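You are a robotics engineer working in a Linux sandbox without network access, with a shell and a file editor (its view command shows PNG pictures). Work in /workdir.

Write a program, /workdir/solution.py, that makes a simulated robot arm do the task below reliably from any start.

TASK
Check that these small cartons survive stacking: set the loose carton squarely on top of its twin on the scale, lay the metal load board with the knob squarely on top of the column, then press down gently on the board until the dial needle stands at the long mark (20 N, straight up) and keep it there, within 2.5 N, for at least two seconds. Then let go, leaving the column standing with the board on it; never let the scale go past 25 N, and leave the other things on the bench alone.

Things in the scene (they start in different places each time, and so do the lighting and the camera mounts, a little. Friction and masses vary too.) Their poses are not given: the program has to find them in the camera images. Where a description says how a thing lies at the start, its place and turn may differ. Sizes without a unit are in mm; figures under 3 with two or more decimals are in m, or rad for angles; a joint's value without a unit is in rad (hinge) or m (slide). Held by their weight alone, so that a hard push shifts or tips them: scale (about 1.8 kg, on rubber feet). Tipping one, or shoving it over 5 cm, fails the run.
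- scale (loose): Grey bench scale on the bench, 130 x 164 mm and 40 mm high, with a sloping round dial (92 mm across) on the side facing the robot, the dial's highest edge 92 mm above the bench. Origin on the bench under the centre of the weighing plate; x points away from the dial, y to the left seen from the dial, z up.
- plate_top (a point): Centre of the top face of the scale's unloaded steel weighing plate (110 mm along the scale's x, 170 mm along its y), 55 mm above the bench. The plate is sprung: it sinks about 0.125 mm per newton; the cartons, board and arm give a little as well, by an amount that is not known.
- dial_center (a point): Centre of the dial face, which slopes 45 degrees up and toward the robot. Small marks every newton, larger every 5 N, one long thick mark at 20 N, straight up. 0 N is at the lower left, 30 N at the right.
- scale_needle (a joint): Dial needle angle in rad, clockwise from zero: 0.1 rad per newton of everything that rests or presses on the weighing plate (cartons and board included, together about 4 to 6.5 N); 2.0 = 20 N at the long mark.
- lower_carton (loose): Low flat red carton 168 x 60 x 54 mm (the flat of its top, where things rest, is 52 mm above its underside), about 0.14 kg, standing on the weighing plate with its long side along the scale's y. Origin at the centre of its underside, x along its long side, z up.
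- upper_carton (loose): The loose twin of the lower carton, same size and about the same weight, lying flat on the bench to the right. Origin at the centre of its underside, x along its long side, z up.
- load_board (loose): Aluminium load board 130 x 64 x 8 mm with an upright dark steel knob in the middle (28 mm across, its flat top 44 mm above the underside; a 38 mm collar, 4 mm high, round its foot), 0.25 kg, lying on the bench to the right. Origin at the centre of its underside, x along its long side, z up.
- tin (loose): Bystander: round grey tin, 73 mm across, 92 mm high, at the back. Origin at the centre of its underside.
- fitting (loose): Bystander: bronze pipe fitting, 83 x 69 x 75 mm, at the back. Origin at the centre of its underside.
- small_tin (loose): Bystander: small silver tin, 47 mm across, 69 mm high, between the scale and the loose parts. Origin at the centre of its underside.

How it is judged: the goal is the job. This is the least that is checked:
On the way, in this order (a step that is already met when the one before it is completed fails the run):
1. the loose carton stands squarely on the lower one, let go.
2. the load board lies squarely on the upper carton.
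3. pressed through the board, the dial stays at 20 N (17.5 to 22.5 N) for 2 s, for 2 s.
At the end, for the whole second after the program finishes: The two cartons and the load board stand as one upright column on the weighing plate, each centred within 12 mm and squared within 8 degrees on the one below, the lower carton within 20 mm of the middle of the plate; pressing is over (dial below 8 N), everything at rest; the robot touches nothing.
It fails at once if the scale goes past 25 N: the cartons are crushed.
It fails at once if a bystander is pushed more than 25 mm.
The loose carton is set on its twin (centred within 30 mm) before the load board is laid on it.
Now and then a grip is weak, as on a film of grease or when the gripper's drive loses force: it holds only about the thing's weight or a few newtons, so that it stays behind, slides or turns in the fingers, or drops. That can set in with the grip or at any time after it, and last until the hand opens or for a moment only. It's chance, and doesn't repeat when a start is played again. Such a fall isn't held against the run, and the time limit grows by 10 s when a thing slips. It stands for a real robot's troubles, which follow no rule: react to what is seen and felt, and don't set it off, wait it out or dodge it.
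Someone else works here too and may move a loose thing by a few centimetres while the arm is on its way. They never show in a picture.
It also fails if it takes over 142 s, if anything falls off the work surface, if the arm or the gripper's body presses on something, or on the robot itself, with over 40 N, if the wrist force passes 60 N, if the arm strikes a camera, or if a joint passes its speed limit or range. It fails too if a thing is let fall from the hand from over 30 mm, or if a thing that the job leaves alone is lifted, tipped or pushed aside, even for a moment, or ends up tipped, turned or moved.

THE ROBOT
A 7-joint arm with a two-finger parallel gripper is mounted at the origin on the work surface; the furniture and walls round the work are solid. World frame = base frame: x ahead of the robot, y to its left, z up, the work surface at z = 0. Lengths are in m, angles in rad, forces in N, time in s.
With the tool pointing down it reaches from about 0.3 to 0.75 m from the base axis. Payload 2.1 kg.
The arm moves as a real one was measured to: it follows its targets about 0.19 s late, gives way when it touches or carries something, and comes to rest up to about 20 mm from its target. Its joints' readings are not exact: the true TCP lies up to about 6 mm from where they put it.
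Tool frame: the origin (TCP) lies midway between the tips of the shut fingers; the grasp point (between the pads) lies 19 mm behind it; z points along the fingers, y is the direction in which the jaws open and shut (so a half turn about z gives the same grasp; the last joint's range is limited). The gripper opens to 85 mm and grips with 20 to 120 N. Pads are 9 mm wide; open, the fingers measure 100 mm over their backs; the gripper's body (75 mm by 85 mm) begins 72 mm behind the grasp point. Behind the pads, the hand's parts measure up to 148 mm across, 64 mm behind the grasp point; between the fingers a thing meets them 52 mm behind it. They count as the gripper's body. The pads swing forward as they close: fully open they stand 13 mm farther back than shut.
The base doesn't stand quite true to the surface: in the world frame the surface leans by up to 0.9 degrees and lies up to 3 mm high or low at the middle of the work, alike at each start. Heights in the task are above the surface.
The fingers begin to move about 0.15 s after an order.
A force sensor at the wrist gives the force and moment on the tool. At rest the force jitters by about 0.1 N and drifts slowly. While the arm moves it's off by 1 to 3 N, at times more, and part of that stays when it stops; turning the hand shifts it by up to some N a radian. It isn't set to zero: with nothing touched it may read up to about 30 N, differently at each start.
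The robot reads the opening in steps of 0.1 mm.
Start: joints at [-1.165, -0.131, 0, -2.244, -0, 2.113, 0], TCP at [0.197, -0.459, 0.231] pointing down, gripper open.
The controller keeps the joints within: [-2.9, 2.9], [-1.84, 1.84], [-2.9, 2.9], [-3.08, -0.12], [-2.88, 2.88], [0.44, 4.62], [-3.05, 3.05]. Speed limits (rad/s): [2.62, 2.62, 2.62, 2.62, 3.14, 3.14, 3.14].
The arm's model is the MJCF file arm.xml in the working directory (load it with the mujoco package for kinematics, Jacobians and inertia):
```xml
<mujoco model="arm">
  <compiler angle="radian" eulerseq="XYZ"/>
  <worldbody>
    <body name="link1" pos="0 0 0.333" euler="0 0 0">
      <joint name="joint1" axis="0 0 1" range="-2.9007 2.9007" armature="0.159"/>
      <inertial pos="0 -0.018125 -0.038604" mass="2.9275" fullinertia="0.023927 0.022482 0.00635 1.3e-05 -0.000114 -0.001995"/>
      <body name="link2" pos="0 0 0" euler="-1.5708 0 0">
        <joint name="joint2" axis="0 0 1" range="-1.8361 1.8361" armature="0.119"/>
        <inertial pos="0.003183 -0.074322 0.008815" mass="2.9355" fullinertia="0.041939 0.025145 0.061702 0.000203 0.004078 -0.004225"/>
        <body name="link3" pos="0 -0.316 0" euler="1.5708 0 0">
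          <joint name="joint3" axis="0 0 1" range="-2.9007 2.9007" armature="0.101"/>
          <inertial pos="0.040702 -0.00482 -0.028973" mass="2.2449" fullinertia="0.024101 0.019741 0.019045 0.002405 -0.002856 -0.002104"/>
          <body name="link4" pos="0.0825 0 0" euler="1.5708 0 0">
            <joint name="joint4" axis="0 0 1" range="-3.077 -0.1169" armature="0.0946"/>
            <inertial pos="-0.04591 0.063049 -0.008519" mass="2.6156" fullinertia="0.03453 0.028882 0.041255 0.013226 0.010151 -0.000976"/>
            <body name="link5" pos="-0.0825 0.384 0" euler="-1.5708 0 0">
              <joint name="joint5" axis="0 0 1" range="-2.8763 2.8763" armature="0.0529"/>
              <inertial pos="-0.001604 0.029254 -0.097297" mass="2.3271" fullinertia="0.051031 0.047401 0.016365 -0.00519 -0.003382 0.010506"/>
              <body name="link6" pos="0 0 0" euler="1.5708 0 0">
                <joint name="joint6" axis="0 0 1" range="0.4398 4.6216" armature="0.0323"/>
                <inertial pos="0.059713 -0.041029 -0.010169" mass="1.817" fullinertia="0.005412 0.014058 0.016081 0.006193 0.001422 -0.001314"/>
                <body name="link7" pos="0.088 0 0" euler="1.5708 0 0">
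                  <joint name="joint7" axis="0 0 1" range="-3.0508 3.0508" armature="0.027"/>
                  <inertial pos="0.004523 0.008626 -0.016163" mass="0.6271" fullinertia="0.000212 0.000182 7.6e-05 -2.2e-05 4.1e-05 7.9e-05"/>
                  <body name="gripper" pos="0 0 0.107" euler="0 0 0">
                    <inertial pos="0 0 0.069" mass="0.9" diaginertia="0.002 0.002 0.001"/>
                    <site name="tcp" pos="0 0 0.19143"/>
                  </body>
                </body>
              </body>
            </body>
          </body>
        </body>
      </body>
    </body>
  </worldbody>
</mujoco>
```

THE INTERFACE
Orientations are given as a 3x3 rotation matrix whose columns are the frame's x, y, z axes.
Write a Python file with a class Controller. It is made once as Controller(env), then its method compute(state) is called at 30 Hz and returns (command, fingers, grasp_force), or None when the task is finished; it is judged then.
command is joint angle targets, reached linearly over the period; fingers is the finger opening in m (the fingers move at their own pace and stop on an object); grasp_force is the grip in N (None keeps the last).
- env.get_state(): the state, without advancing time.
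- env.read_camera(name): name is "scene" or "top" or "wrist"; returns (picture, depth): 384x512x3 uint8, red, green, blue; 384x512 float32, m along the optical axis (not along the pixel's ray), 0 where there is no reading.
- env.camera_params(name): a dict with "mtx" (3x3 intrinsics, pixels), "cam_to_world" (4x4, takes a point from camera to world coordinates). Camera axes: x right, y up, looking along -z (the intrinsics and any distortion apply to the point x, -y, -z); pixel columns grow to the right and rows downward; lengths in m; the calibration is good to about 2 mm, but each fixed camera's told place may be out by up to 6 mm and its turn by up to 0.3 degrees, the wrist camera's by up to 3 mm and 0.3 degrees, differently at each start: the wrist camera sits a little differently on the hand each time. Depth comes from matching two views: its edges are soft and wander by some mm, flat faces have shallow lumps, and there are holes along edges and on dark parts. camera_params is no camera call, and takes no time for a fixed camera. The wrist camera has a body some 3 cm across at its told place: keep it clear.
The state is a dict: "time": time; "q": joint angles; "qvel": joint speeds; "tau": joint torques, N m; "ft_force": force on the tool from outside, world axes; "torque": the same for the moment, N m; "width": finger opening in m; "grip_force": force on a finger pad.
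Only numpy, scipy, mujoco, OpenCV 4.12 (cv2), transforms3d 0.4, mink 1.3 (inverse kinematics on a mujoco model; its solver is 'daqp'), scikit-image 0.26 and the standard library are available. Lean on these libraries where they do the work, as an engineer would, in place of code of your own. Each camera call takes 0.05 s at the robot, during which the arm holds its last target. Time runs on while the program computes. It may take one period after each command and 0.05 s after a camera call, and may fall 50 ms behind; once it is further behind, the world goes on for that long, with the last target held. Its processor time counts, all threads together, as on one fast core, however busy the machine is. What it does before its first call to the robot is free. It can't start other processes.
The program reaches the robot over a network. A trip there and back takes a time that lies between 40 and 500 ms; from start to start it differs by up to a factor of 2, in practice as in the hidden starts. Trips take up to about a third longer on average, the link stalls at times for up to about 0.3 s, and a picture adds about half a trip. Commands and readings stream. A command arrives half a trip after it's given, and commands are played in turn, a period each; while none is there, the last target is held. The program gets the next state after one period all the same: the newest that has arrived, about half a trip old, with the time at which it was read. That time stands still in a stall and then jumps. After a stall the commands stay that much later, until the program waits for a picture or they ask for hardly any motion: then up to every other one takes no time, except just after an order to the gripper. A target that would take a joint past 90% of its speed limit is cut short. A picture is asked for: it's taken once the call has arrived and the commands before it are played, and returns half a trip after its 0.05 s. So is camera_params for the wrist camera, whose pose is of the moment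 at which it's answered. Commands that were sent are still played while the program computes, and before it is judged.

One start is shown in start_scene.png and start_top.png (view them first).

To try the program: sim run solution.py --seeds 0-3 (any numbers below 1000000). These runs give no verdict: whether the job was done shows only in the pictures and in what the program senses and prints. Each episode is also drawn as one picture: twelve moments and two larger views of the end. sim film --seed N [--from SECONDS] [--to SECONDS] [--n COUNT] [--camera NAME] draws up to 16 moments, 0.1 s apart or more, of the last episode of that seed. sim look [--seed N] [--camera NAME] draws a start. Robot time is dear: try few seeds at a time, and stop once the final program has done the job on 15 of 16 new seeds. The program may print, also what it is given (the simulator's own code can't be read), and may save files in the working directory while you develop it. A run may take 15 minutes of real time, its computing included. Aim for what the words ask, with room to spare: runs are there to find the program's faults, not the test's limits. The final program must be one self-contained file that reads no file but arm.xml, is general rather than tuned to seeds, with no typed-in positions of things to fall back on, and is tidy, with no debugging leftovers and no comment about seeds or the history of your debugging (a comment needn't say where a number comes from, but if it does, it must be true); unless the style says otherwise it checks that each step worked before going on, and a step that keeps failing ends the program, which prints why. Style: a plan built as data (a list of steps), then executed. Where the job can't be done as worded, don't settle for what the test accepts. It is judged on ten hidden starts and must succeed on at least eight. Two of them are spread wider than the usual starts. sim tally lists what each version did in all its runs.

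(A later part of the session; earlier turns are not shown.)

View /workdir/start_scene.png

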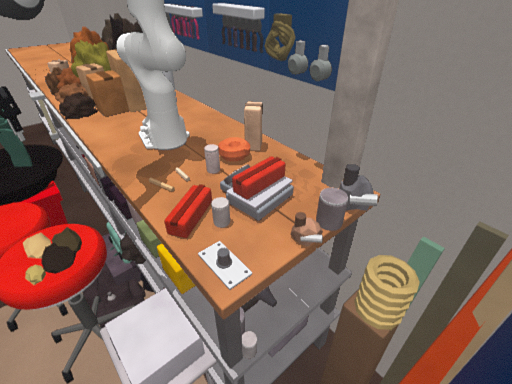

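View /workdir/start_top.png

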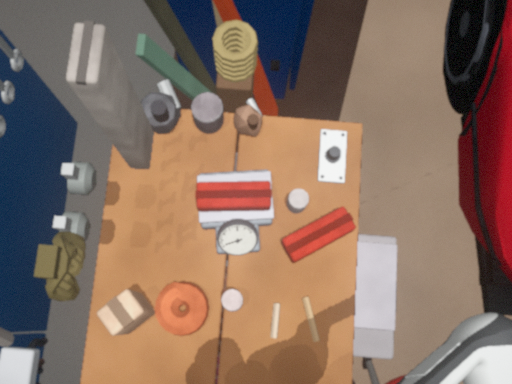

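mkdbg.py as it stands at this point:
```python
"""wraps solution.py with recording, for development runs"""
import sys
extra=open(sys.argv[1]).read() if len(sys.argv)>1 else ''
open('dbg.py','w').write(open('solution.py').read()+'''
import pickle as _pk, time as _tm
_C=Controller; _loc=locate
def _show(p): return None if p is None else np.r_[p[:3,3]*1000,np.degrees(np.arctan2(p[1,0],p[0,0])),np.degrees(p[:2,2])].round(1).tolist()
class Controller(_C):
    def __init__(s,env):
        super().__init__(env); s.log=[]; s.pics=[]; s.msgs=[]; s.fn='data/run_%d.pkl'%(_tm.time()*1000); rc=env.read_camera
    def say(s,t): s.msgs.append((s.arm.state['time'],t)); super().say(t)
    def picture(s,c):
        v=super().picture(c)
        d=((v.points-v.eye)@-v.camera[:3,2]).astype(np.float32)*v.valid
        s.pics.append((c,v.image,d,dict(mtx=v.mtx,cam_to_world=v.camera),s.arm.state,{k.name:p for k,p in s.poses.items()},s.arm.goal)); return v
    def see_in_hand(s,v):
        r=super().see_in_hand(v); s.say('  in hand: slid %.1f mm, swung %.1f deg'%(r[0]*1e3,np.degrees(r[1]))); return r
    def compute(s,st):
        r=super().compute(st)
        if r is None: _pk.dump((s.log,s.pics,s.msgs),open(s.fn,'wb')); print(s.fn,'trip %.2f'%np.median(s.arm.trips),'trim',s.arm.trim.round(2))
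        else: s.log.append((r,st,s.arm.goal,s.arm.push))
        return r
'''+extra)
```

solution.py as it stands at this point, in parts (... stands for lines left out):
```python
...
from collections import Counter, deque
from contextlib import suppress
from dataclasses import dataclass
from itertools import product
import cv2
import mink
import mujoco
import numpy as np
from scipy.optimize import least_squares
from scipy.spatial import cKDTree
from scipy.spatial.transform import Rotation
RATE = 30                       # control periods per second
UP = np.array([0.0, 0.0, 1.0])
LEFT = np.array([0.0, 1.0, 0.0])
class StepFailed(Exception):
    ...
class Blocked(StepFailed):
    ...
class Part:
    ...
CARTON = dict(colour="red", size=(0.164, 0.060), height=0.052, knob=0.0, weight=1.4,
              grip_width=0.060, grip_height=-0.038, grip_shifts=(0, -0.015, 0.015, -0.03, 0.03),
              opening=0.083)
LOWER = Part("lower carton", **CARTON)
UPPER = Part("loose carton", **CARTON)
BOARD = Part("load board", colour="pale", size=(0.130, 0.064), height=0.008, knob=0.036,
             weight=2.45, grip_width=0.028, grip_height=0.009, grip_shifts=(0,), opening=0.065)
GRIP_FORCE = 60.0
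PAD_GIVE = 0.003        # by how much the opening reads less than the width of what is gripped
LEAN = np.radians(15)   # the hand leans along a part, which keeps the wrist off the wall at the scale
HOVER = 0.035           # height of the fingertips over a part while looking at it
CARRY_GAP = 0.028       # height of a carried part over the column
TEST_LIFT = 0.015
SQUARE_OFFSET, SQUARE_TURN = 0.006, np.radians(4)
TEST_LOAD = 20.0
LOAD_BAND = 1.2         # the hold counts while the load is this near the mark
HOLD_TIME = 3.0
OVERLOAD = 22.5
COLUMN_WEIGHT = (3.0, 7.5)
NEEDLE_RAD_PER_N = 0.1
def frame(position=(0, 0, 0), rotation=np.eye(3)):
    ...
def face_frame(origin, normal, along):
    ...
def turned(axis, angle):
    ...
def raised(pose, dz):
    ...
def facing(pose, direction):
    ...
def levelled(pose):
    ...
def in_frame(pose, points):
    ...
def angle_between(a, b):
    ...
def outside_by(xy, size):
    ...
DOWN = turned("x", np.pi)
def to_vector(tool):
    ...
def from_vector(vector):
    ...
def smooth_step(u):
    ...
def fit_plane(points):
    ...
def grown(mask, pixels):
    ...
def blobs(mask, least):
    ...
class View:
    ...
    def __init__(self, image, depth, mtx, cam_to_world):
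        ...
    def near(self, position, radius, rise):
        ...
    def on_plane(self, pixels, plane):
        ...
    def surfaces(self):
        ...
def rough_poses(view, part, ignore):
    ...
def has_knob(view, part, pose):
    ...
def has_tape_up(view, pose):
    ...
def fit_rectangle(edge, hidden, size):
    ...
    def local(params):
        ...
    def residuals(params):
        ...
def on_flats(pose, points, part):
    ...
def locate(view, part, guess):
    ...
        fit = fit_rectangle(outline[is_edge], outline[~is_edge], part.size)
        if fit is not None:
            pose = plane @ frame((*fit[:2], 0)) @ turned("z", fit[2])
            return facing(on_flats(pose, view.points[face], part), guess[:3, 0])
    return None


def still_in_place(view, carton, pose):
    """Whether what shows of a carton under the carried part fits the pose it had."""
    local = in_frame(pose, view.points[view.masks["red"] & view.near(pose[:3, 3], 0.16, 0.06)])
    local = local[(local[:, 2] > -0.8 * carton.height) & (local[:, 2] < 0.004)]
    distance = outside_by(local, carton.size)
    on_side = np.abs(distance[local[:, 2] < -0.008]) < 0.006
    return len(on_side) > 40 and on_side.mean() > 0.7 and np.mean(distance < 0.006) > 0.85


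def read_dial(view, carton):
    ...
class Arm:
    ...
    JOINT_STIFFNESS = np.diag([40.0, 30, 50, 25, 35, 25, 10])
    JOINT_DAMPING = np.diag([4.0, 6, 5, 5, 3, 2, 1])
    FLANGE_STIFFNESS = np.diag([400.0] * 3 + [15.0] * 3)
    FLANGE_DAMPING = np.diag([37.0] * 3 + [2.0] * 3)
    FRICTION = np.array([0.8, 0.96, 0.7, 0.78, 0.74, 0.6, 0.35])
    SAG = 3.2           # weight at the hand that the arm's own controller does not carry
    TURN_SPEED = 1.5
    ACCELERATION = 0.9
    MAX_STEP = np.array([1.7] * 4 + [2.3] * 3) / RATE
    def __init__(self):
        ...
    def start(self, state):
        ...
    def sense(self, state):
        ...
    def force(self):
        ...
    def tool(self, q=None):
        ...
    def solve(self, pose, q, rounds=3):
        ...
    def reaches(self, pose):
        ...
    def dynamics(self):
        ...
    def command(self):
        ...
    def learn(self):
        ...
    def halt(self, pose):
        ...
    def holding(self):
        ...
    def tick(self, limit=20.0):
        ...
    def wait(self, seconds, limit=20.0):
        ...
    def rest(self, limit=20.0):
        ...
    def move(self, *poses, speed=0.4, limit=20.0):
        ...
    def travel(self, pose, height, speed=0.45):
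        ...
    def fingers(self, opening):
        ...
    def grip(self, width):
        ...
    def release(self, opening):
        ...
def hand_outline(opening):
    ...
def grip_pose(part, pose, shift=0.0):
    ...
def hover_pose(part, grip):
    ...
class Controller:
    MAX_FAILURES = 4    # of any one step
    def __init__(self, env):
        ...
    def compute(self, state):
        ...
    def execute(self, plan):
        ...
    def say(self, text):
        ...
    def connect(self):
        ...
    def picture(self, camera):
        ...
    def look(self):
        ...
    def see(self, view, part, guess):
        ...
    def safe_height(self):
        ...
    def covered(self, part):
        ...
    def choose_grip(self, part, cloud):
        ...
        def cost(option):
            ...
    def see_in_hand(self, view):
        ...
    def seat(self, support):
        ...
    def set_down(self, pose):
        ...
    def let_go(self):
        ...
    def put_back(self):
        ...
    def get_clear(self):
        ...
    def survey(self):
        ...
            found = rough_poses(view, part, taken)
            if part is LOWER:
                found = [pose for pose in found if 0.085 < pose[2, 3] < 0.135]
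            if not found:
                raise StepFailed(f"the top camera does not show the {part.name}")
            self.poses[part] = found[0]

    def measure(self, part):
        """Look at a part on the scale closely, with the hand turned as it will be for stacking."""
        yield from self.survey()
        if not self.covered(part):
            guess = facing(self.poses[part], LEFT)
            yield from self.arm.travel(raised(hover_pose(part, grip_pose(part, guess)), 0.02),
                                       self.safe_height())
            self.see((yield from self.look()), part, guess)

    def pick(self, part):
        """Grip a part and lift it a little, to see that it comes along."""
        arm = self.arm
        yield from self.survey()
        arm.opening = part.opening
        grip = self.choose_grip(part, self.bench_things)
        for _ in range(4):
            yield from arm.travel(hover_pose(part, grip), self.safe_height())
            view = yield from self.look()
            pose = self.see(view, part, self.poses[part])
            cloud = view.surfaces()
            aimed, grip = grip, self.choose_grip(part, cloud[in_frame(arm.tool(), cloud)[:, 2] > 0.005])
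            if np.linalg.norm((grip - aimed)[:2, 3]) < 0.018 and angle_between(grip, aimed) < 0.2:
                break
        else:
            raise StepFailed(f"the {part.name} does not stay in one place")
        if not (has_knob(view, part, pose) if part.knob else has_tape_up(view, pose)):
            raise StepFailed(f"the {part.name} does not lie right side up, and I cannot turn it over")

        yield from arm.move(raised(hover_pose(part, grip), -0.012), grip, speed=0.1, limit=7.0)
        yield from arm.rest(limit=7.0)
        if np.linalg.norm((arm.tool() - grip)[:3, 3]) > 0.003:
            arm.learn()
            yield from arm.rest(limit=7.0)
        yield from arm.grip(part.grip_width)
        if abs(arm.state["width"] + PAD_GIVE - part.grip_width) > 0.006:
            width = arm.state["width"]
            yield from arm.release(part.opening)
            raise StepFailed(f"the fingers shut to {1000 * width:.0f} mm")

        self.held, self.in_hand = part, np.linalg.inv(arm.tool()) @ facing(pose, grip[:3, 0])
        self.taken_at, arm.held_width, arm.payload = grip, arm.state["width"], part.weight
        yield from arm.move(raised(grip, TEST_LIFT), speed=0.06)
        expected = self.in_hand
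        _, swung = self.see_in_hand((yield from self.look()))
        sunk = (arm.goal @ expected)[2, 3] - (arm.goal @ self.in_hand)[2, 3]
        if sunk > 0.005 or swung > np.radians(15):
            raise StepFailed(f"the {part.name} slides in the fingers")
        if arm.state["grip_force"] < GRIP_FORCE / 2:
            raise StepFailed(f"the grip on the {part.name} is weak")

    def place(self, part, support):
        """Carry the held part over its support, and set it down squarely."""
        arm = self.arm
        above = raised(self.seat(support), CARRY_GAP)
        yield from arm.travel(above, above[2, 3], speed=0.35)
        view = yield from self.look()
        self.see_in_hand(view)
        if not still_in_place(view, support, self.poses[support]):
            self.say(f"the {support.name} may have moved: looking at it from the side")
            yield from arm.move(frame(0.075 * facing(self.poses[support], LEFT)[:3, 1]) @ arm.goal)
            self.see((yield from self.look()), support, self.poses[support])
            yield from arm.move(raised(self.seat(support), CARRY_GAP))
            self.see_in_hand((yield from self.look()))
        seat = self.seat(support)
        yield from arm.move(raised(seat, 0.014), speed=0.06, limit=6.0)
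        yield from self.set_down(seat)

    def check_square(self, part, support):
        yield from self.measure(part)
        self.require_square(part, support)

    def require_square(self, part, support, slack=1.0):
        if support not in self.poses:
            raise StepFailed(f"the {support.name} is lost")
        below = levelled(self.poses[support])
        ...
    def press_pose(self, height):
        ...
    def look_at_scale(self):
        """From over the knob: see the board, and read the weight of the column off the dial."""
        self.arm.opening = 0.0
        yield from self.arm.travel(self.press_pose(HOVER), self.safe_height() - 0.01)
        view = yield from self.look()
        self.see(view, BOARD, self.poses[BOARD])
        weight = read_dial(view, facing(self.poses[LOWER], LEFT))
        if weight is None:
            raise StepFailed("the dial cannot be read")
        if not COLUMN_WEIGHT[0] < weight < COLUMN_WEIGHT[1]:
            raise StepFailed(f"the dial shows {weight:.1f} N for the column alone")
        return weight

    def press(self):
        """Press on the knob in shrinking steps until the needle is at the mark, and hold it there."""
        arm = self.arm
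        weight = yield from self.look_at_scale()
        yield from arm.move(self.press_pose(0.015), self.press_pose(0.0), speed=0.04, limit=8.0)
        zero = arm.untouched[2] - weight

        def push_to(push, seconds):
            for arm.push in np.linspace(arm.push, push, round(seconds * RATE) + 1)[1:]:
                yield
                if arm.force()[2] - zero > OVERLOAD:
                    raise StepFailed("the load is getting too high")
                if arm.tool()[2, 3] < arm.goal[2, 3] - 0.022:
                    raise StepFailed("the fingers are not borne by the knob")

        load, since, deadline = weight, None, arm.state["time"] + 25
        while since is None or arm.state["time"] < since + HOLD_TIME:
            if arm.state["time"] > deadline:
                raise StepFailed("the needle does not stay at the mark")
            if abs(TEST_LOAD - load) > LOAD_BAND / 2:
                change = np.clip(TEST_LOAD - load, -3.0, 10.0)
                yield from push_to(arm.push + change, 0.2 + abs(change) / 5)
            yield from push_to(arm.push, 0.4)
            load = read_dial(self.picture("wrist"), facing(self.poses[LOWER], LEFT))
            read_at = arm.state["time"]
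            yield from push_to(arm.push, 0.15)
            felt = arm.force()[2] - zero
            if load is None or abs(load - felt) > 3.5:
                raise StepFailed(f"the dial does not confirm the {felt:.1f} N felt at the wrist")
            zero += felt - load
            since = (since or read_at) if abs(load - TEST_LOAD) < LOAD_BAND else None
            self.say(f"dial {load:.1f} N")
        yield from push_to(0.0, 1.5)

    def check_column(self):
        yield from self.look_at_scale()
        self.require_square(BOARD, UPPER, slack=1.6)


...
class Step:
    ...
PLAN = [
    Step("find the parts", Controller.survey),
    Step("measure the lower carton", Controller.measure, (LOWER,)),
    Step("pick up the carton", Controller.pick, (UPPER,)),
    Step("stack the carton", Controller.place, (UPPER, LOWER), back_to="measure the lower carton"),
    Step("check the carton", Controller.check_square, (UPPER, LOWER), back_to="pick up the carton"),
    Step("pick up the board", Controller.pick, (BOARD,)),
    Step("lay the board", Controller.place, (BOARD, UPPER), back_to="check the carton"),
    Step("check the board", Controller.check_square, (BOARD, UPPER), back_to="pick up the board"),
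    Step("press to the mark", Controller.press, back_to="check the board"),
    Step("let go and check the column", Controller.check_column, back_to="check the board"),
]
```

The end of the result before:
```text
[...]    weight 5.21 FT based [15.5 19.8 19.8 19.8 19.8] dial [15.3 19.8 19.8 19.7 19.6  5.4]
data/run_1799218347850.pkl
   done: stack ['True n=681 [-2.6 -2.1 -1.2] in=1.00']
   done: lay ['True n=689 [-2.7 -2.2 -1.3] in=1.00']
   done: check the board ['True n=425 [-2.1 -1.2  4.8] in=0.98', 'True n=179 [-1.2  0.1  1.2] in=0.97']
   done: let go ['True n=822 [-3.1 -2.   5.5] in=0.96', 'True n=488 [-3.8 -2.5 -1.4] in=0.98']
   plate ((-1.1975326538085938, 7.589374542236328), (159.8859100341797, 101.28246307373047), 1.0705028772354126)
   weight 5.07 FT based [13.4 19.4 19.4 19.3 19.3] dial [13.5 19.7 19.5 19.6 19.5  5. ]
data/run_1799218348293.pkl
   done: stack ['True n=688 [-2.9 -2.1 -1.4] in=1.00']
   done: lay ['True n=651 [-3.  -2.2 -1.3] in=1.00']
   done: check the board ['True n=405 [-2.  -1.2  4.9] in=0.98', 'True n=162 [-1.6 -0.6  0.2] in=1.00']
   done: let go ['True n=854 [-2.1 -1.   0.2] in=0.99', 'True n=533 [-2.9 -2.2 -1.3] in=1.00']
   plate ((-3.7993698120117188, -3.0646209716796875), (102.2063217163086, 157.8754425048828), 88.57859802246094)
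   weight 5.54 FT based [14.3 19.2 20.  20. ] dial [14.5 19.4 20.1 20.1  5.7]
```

```bash
cd /workdir; python - <<'EOF'
s=open('solution.py').read()
def rep(a,b):
    global s
    assert s.count(a)==1,(s.count(a),a); s=s.replace(a,b)
rep('''def still_in_place(view, carton, pose):
    """Whether what shows of a carton under the carried part fits the pose it had."""''','''def still_in_place(view, carton, pose, tolerance):
    """Whether what shows of a carton under another part fits the pose it had."""''')
rep('''-0.008]) < 0.006
    return len(on_side) > 40 and on_side.mean() > 0.7 and np.mean(distance < 0.006) > 0.85''','''-0.008]) < tolerance
    return len(on_side) > 40 and on_side.mean() > 0.7 and np.mean(distance < tolerance) > 0.92''')
rep("still_in_place(view, support, self.poses[support]):","still_in_place(view, support, self.poses[support], 0.005):")
a=s.index("    def measure(self"); b=s.index("    def pick(self")
s=s[:a]+'''    def measure(self, part):
        """Look at a part closely, unless it is covered, with the hand turned as for stacking."""
        yield from self.survey()
        if self.covered(part):
            return None
        guess = facing(levelled(self.poses[part]), LEFT)
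        yield from self.arm.travel(raised(hover_pose(part, grip_pose(part, guess)), 0.02),
                                   self.safe_height())
        view = yield from self.look()
        self.see(view, part, guess)
        return view

'''+s[b:]
rep('''        yield from self.measure(part)
        self.require_square(part, support)

    def require_square(self, part, support, slack=1.0):
        if support not in self.poses:
            raise StepFailed(f"the {support.name} is lost")
''','''        view = yield from self.measure(part)
        self.require_square(part, support)
        if view:
            self.require_in_place(view, support, 0.007)

    def require_in_place(self, view, carton, tolerance):
        if not still_in_place(view, carton, self.poses[carton], tolerance):
            raise StepFailed(f"the {carton.name} has shifted")

    def require_square(self, part, support, slack=1.0):
''')
rep('''        return weight

''','''        return view, weight

''')
rep("weight = yield from self.look_at_scale()","_, weight = yield from self.look_at_scale()")
rep('''        yield from self.look_at_scale()
        self.require_square(BOARD, UPPER, slack=1.6)
''','''        view, _ = yield from self.look_at_scale()
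        self.require_square(BOARD, UPPER, slack=1.6)
        for carton in (UPPER, LOWER):
            self.require_in_place(view, carton, 0.011)
''')
open('solution.py','w').write(s)
EOF
cat > inj1.txt <<'EOF'

_D=Controller
class Controller(_D):
    """drop each part once, part of the way to the scale"""
    done=set(); n=0
    def compute(s,st):
        r=super().compute(st)
        if r is None: return r
        h=s.held
        if h and h not in s.done and s.arm.holding() and np.linalg.norm((s.arm.goal-s.taken_at)[:2,3])>0.04:
            s.done.add(h); s.n=9; s.w=h.grip_width+.008; s.say('INJECT drop')
        if s.n>0: s.n-=1; return r[0],s.w,r[2]
        return r
EOF
cat > inj2.txt <<'EOF'

_D=Controller
class Controller(_D):
    """stale support pose; a crooked first stack; board dropped from the hover"""
    done=set(); n=0
    def seat(s,sup):
        p=super().seat(sup)
        return frame((0.009,0,0))@p if 'crooked' not in s.done and 'stale' in s.done and s.k else p
    k=False
    def set_down(s,p):
        if 'crooked' not in s.done: s.done.add('crooked'); p=frame((0.009,0,0))@p; s.say('INJECT crooked')
        yield from super().set_down(p)
    def compute(s,st):
        r=super().compute(st)
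        if r is None: return r
        if s.held is UPPER and 'stale' not in s.done:
            s.done.add('stale'); s.poses[LOWER]=frame((-0.012,-0.012,0))@s.poses[LOWER]; s.say('INJECT stale')
        if s.held is BOARD and 'drop' not in s.done and s.msgs[-1][1].startswith('  in hand') and s.arm.goal[2,3]>.15:
            s.done.add('drop'); s.n=9; s.say('INJECT drop')
        if s.n>0: s.n-=1; return r[0],.036,r[2]
        return r
EOF
python mkdbg.py inj1.txt; cp dbg.py dbg1.py; python mkdbg.py inj2.txt; cp dbg.py dbg2.py; sim run dbg1.py --seeds 11-13; sim run dbg2.py --seeds 20
```

```text
seed 11: ran (30.11 s, 0.07 s of it while the program computed)
  peaks (forces smoothed over 0.04 s; joint_speed as a share of its limit): {'wrist_N': 8.26, 'joint_speed': 0.39}
  printed:
    [  0.9 s] done: find the parts
    [  5.1 s] done: measure the lower carton
    [ 13.1 s]   in hand: slid 1.2 mm, swung 0.2 deg
    [ 13.1 s] done: pick up the carton
    [ 14.0 s] INJECT drop
    [ 15.1 s] failed: stack the carton: it slipped out of the fingers
    [ 20.9 s] failed: measure the lower carton: the top camera does not show the loose carton
    [ 23.0 s] failed: measure the lower carton: the top camera does not show the loose carton
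    [ 25.0 s] failed: measure the lower carton: the top camera does not show the loose carton
    [ 27.0 s] failed: measure the lower carton: the top camera does not show the loose carton
    [ 28.4 s] giving up: 'measure the lower carton' keeps failing, last because the top camera does not show the loose carton
    data/run_1799218521850.pkl trip 0.44 trim [ 0.03 -0.25  0.16  0.12  0.06  0.06  0.04]
seed 12: ran (41.2 s, 0.07 s of it while the program computed)
  peaks (forces smoothed over 0.04 s; joint_speed as a share of its limit): {'wrist_N': 6.29, 'joint_speed': 0.47}
  printed:
    [  0.8 s] done: find the parts
    [  5.2 s] done: measure the lower carton
    [ 13.6 s]   in hand: slid 1.4 mm, swung 0.2 deg
    [ 13.6 s] done: pick up the carton
    [ 14.9 s] INJECT drop
    [ 15.9 s] failed: stack the carton: it slipped out of the fingers
    [ 25.9 s] done: measure the lower carton
    [ 28.7 s] failed: pick up the carton: the loose carton does not lie right side up, and I cannot turn it over
    [ 31.9 s] failed: pick up the carton: the loose carton does not lie right side up, and I cannot turn it over
    [ 35.0 s] failed: pick up the carton: the loose carton does not lie right side up, and I cannot turn it over
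    [ 38.1 s] failed: pick up the carton: the loose carton does not lie right side up, and I cannot turn it over
    [ 39.5 s] giving up: 'pick up the carton' keeps failing, last because the loose carton does not lie right side up, and I cannot turn it over
    data/run_1799218521857.pkl trip 0.44 trim [ 0.02 -0.44  0.5   0.26  0.14  0.05  0.02]
seed 13: ran (9.69 s)
  peaks (forces smoothed over 0.04 s; joint_speed as a share of its limit): {'wrist_N': 1.54, 'joint_speed': 0.23}
  printed:
    [  0.9 s] failed: find the parts: the top camera does not show the lower carton
    [  2.8 s] failed: find the parts: the top camera does not show the lower carton
    [  4.7 s] failed: find the parts: the top camera does not show the lower carton
    [  6.6 s] failed: find the parts: the top camera does not show the lower carton
    [  8.0 s] giving up: 'find the parts' keeps failing, last because the top camera does not show the lower carton
    data/run_1799218521854.pkl trip 0.39 trim [0. 0. 0. 0. 0. 0. 0.]
seed 11 drawn, picture: /workdir/pics/film_11_11.png
seed 12 drawn, picture: /workdir/pics/film_11_12.png
seed 13 drawn, picture: /workdir/pics/film_11_13.png
3 run
seed 20: ran (74.92 s, 0.11 s of it while the program computed)
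  peaks (forces smoothed over 0.04 s; joint_speed as a share of its limit): {'wrist_N': 14.69, 'joint_speed': 0.57}; upsets: ['upper_carton was moved 26 mm at 3.0 s']
  printed:
    [  0.7 s] done: find the parts
    [  5.0 s] done: measure the lower carton
    [ 12.5 s] INJECT stale
    [ 14.0 s]   in hand: slid 1.1 mm, swung 0.3 deg
    [ 14.0 s] done: pick up the carton
    [ 16.8 s]   in hand: slid 0.3 mm, swung 0.1 deg
    [ 16.8 s] the lower carton may have moved: looking at it from the side
    [ 20.1 s]   in hand: slid 0.2 mm, swung 0.2 deg
    [ 20.6 s] INJECT crooked
    [ 23.2 s] done: stack the carton
    [ 25.0 s] failed: check the carton: the loose carton is 8.0 mm and 0.2 deg off the lower carton
    [ 32.6 s]   in hand: slid 1.3 mm, swung 0.3 deg
    [ 32.6 s] done: pick up the carton
    [ 33.9 s]   in hand: slid 0.3 mm, swung 0.2 deg
    [ 33.9 s] the lower carton may have moved: looking at it from the side
    [ 37.4 s]   in hand: slid 0.1 mm, swung 0.1 deg
    [ 40.3 s] done: stack the carton
    [ 42.0 s] the loose carton is 0.9 mm and 0.2 deg off the lower carton
    [ 42.0 s] done: check the carton
    [ 49.5 s]   in hand: slid 0.5 mm, swung 0.3 deg
    [ 49.5 s] done: pick up the board
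    [ 52.6 s]   in hand: slid 0.3 mm, swung 0.3 deg
    [ 52.6 s] INJECT drop
    [ 55.1 s] done: lay the board
    [ 56.8 s] the load board is 3.2 mm and 0.8 deg off the loose carton
    [ 56.8 s] done: check the board
    [ 64.5 s] dial 13.3 N
    [ 67.1 s] dial 19.4 N
    [ 68.2 s] dial 19.8 N
    [ 69.3 s] dial 19.4 N
    [ 70.3 s] dial 19.5 N
    [ 71.9 s] done: press to the mark
    [ 73.3 s] the load board is 4.7 mm and 0.2 deg off the loose carton
    [ 73.3 s] done: let go and check the column
    data/run_1799218556649.pkl trip 0.33 trim [ 0.17  0.08 -0.03 -0.01  0.17  0.06  0.04]
seed 20 drawn, picture: /workdir/pics/film_12_20.png
1 run
```

```bash
cd /workdir; cat > v9.py <<'EOF'
import pickle,glob,numpy as np,cv2,solution as S
rows=[]
for fn,k in(('data/run_1799218521854.pkl',0),('data/run_1799218521850.pkl',-1),('data/run_1799218521857.pkl',-1)):
    log,pics,msgs=pickle.load(open(fn,'rb')); p=[p for p in pics if p[0]=='top'][k]; v=S.View(p[1],p[2],p[3]['mtx'],p[3]['cam_to_world'])
    z=cv2.applyColorMap(np.clip((v.points[...,2]+.01)/.14*255,0,255).astype(np.uint8),cv2.COLORMAP_TURBO)
    m=np.dstack([v.masks['pale']*255,v.masks['pale']*255,v.masks['red']*255]).astype(np.uint8)
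    rows.append(cv2.resize(np.hstack([a[80:350,90:400] for a in(p[1][...,::-1],z,m)]),None,fx=1.8,fy=1.8,interpolation=0))
    for b in S.blobs(v.masks['red']&(v.points[...,2]>0),300): print(b.sum(),np.median(v.points[b],0),np.percentile(v.image[b],[10,50,90],axis=0).tolist())
    print()
cv2.imwrite('m.png',np.vstack(rows))
EOF
python v9.py; sim film --seed 11 --from 13.8 --to 16.5 --n 12; sim film --seed 12 --from 14.7 --to 17 --n 12
```

View /workdir/m.png

```text
907 [ 0.5081817  -0.09133154  0.05084801] [[158.0, 61.0, 48.0], [199.0, 75.0, 61.0], [208.0, 80.0, 66.0]]
637 [0.5589404  0.09233832 0.10579765] [[176.0, 67.6, 56.0], [197.0, 75.0, 63.0], [207.0, 81.0, 67.0]]
471 [0.5934951  0.09372475 0.10687625] [[180.0, 70.0, 58.0], [199.0, 76.0, 63.0], [205.0, 79.0, 66.0]]

3675 [0.48577636 0.06832095 0.0992794 ] [[109.0, 34.0, 28.0], [159.0, 50.0, 41.0], [218.0, 74.0, 61.0]]

1858 [ 0.41045827 -0.10620266  0.04977822] [[186.70000000000002, 59.0, 47.0], [212.0, 70.0, 56.0], [222.0, 76.0, 62.0]]
1802 [0.5576385  0.1643843  0.10598177] [[143.0, 41.0, 32.0], [197.0, 62.0, 49.0], [215.0, 72.0, 58.0]]

picture: /workdir/pics/part_0_11.png
picture: /workdir/pics/part_1_12.png
```

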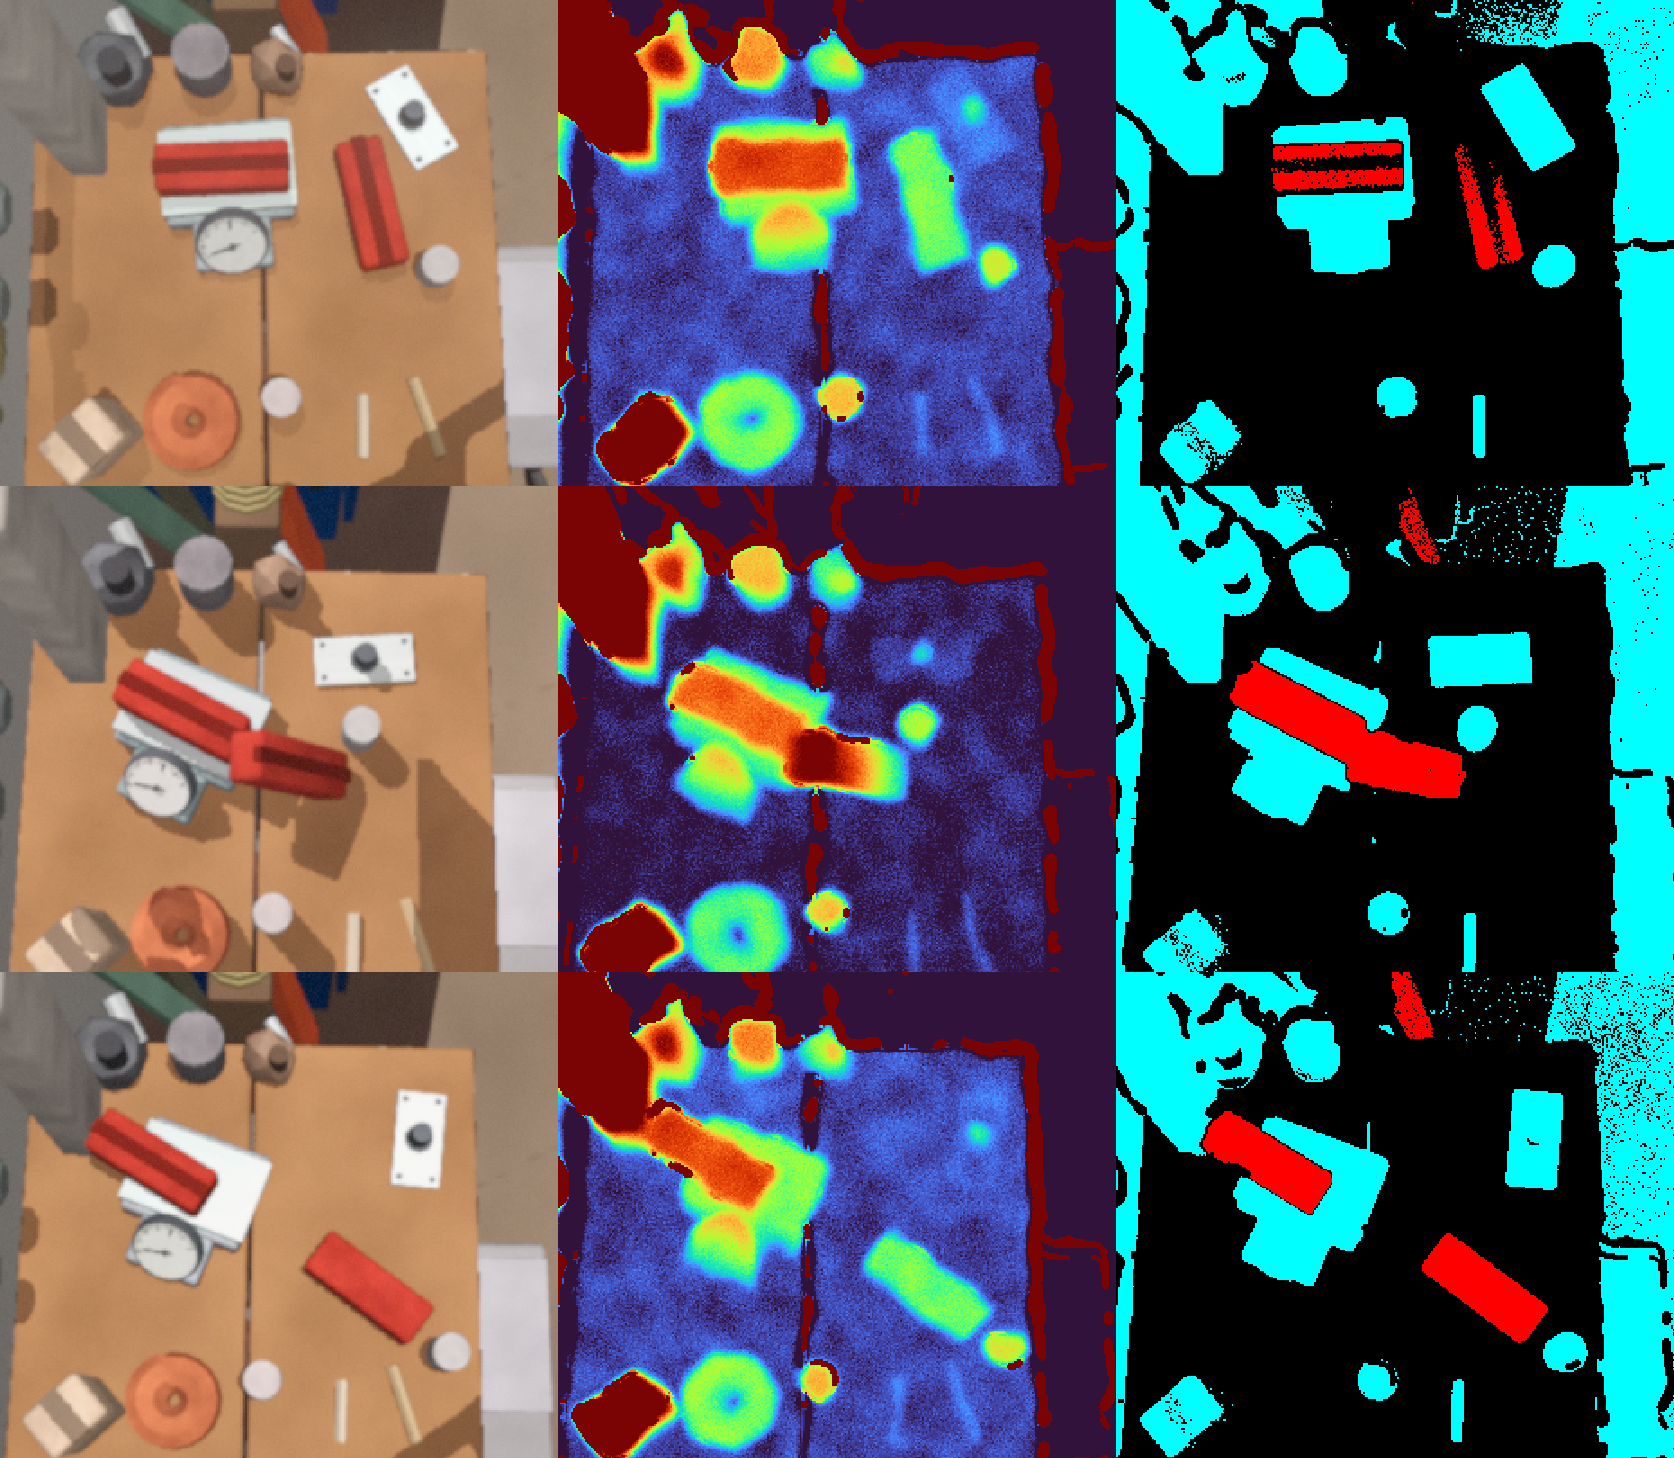

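```bash
cd /workdir; n0=$(ls pics/look_* | wc -l); echo $n0; for s in $(seq 100 169); do sim look --seed $s --camera top >/dev/null; done; cat > v10.py <<'EOF'
import glob,cv2,numpy as np,pickle
fs=sorted(glob.glob('pics/look_*'),key=lambda f:int(f[10:-4])); fs=fs[:6]+fs[8:]
out=[];R=[]
for f in fs:
    im=cv2.imread(f)[80:350,70:410]; h,s,v=cv2.split(cv2.cvtColor(im,cv2.COLOR_BGR2HSV)); h=(h.astype(int)+90)%180-90
    red=(np.abs(h)<=6)&(s>90)&(v>35); pale=(s<75)&(v>60)
    n,l,st,c=cv2.connectedComponentsWithStats(red.astype(np.uint8)); o=np.argsort(-st[1:,4])[:3]+1
    m=cv2.erode(np.isin(l,o[:2]).astype(np.uint8),np.ones((5,5)))>0
    R.append([*st[o,4],*np.percentile(h[m],[1,99]),np.percentile(s[m],1)])
    x=im//2; x[red]=(0,0,255); x[pale]=(255,255,0); out.append(cv2.resize(x,None,fx=.5,fy=.5,interpolation=cv2.INTER_AREA))
R=np.array(R);print(R.min(0),R.max(0))
cv2.imwrite('m.png',np.vstack([np.hstack(out[i:i+12]) for i in range(0,96,12)]))
for fn in sorted(glob.glob('data/run*')):
    log,pics,msgs=pickle.load(open(fn,'rb'))
    if len(pics)>1 and pics[1][0]=='wrist':
        h,s,v=cv2.split(cv2.cvtColor(pics[1][1][100:240,235:270],cv2.COLOR_RGB2HSV)); h=(h.astype(int)+90)%180-90; print(np.percentile(h,[1,99]),np.percentile(s,1),np.percentile(v,1))
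EOF
python v10.py
```

View /workdir/m.png

```text
28
[1.995e+03 1.762e+03 2.900e+01 1.000e+00 3.000e+00 1.330e+02] [2254. 2081.  503.    3.    6.  187.]
[2. 3.] 199.0 82.0
[1. 5.] 222.0 97.0
[1. 3.] 195.0 84.0
[2. 4.] 207.0 73.0
[2. 4.] 234.0 139.0
[2. 4.] 229.0 77.0
[1. 5.] 211.0 57.0
[2. 4.] 228.99 92.93
[2. 4.] 222.0 97.0
[2. 3.] 210.0 111.0
```

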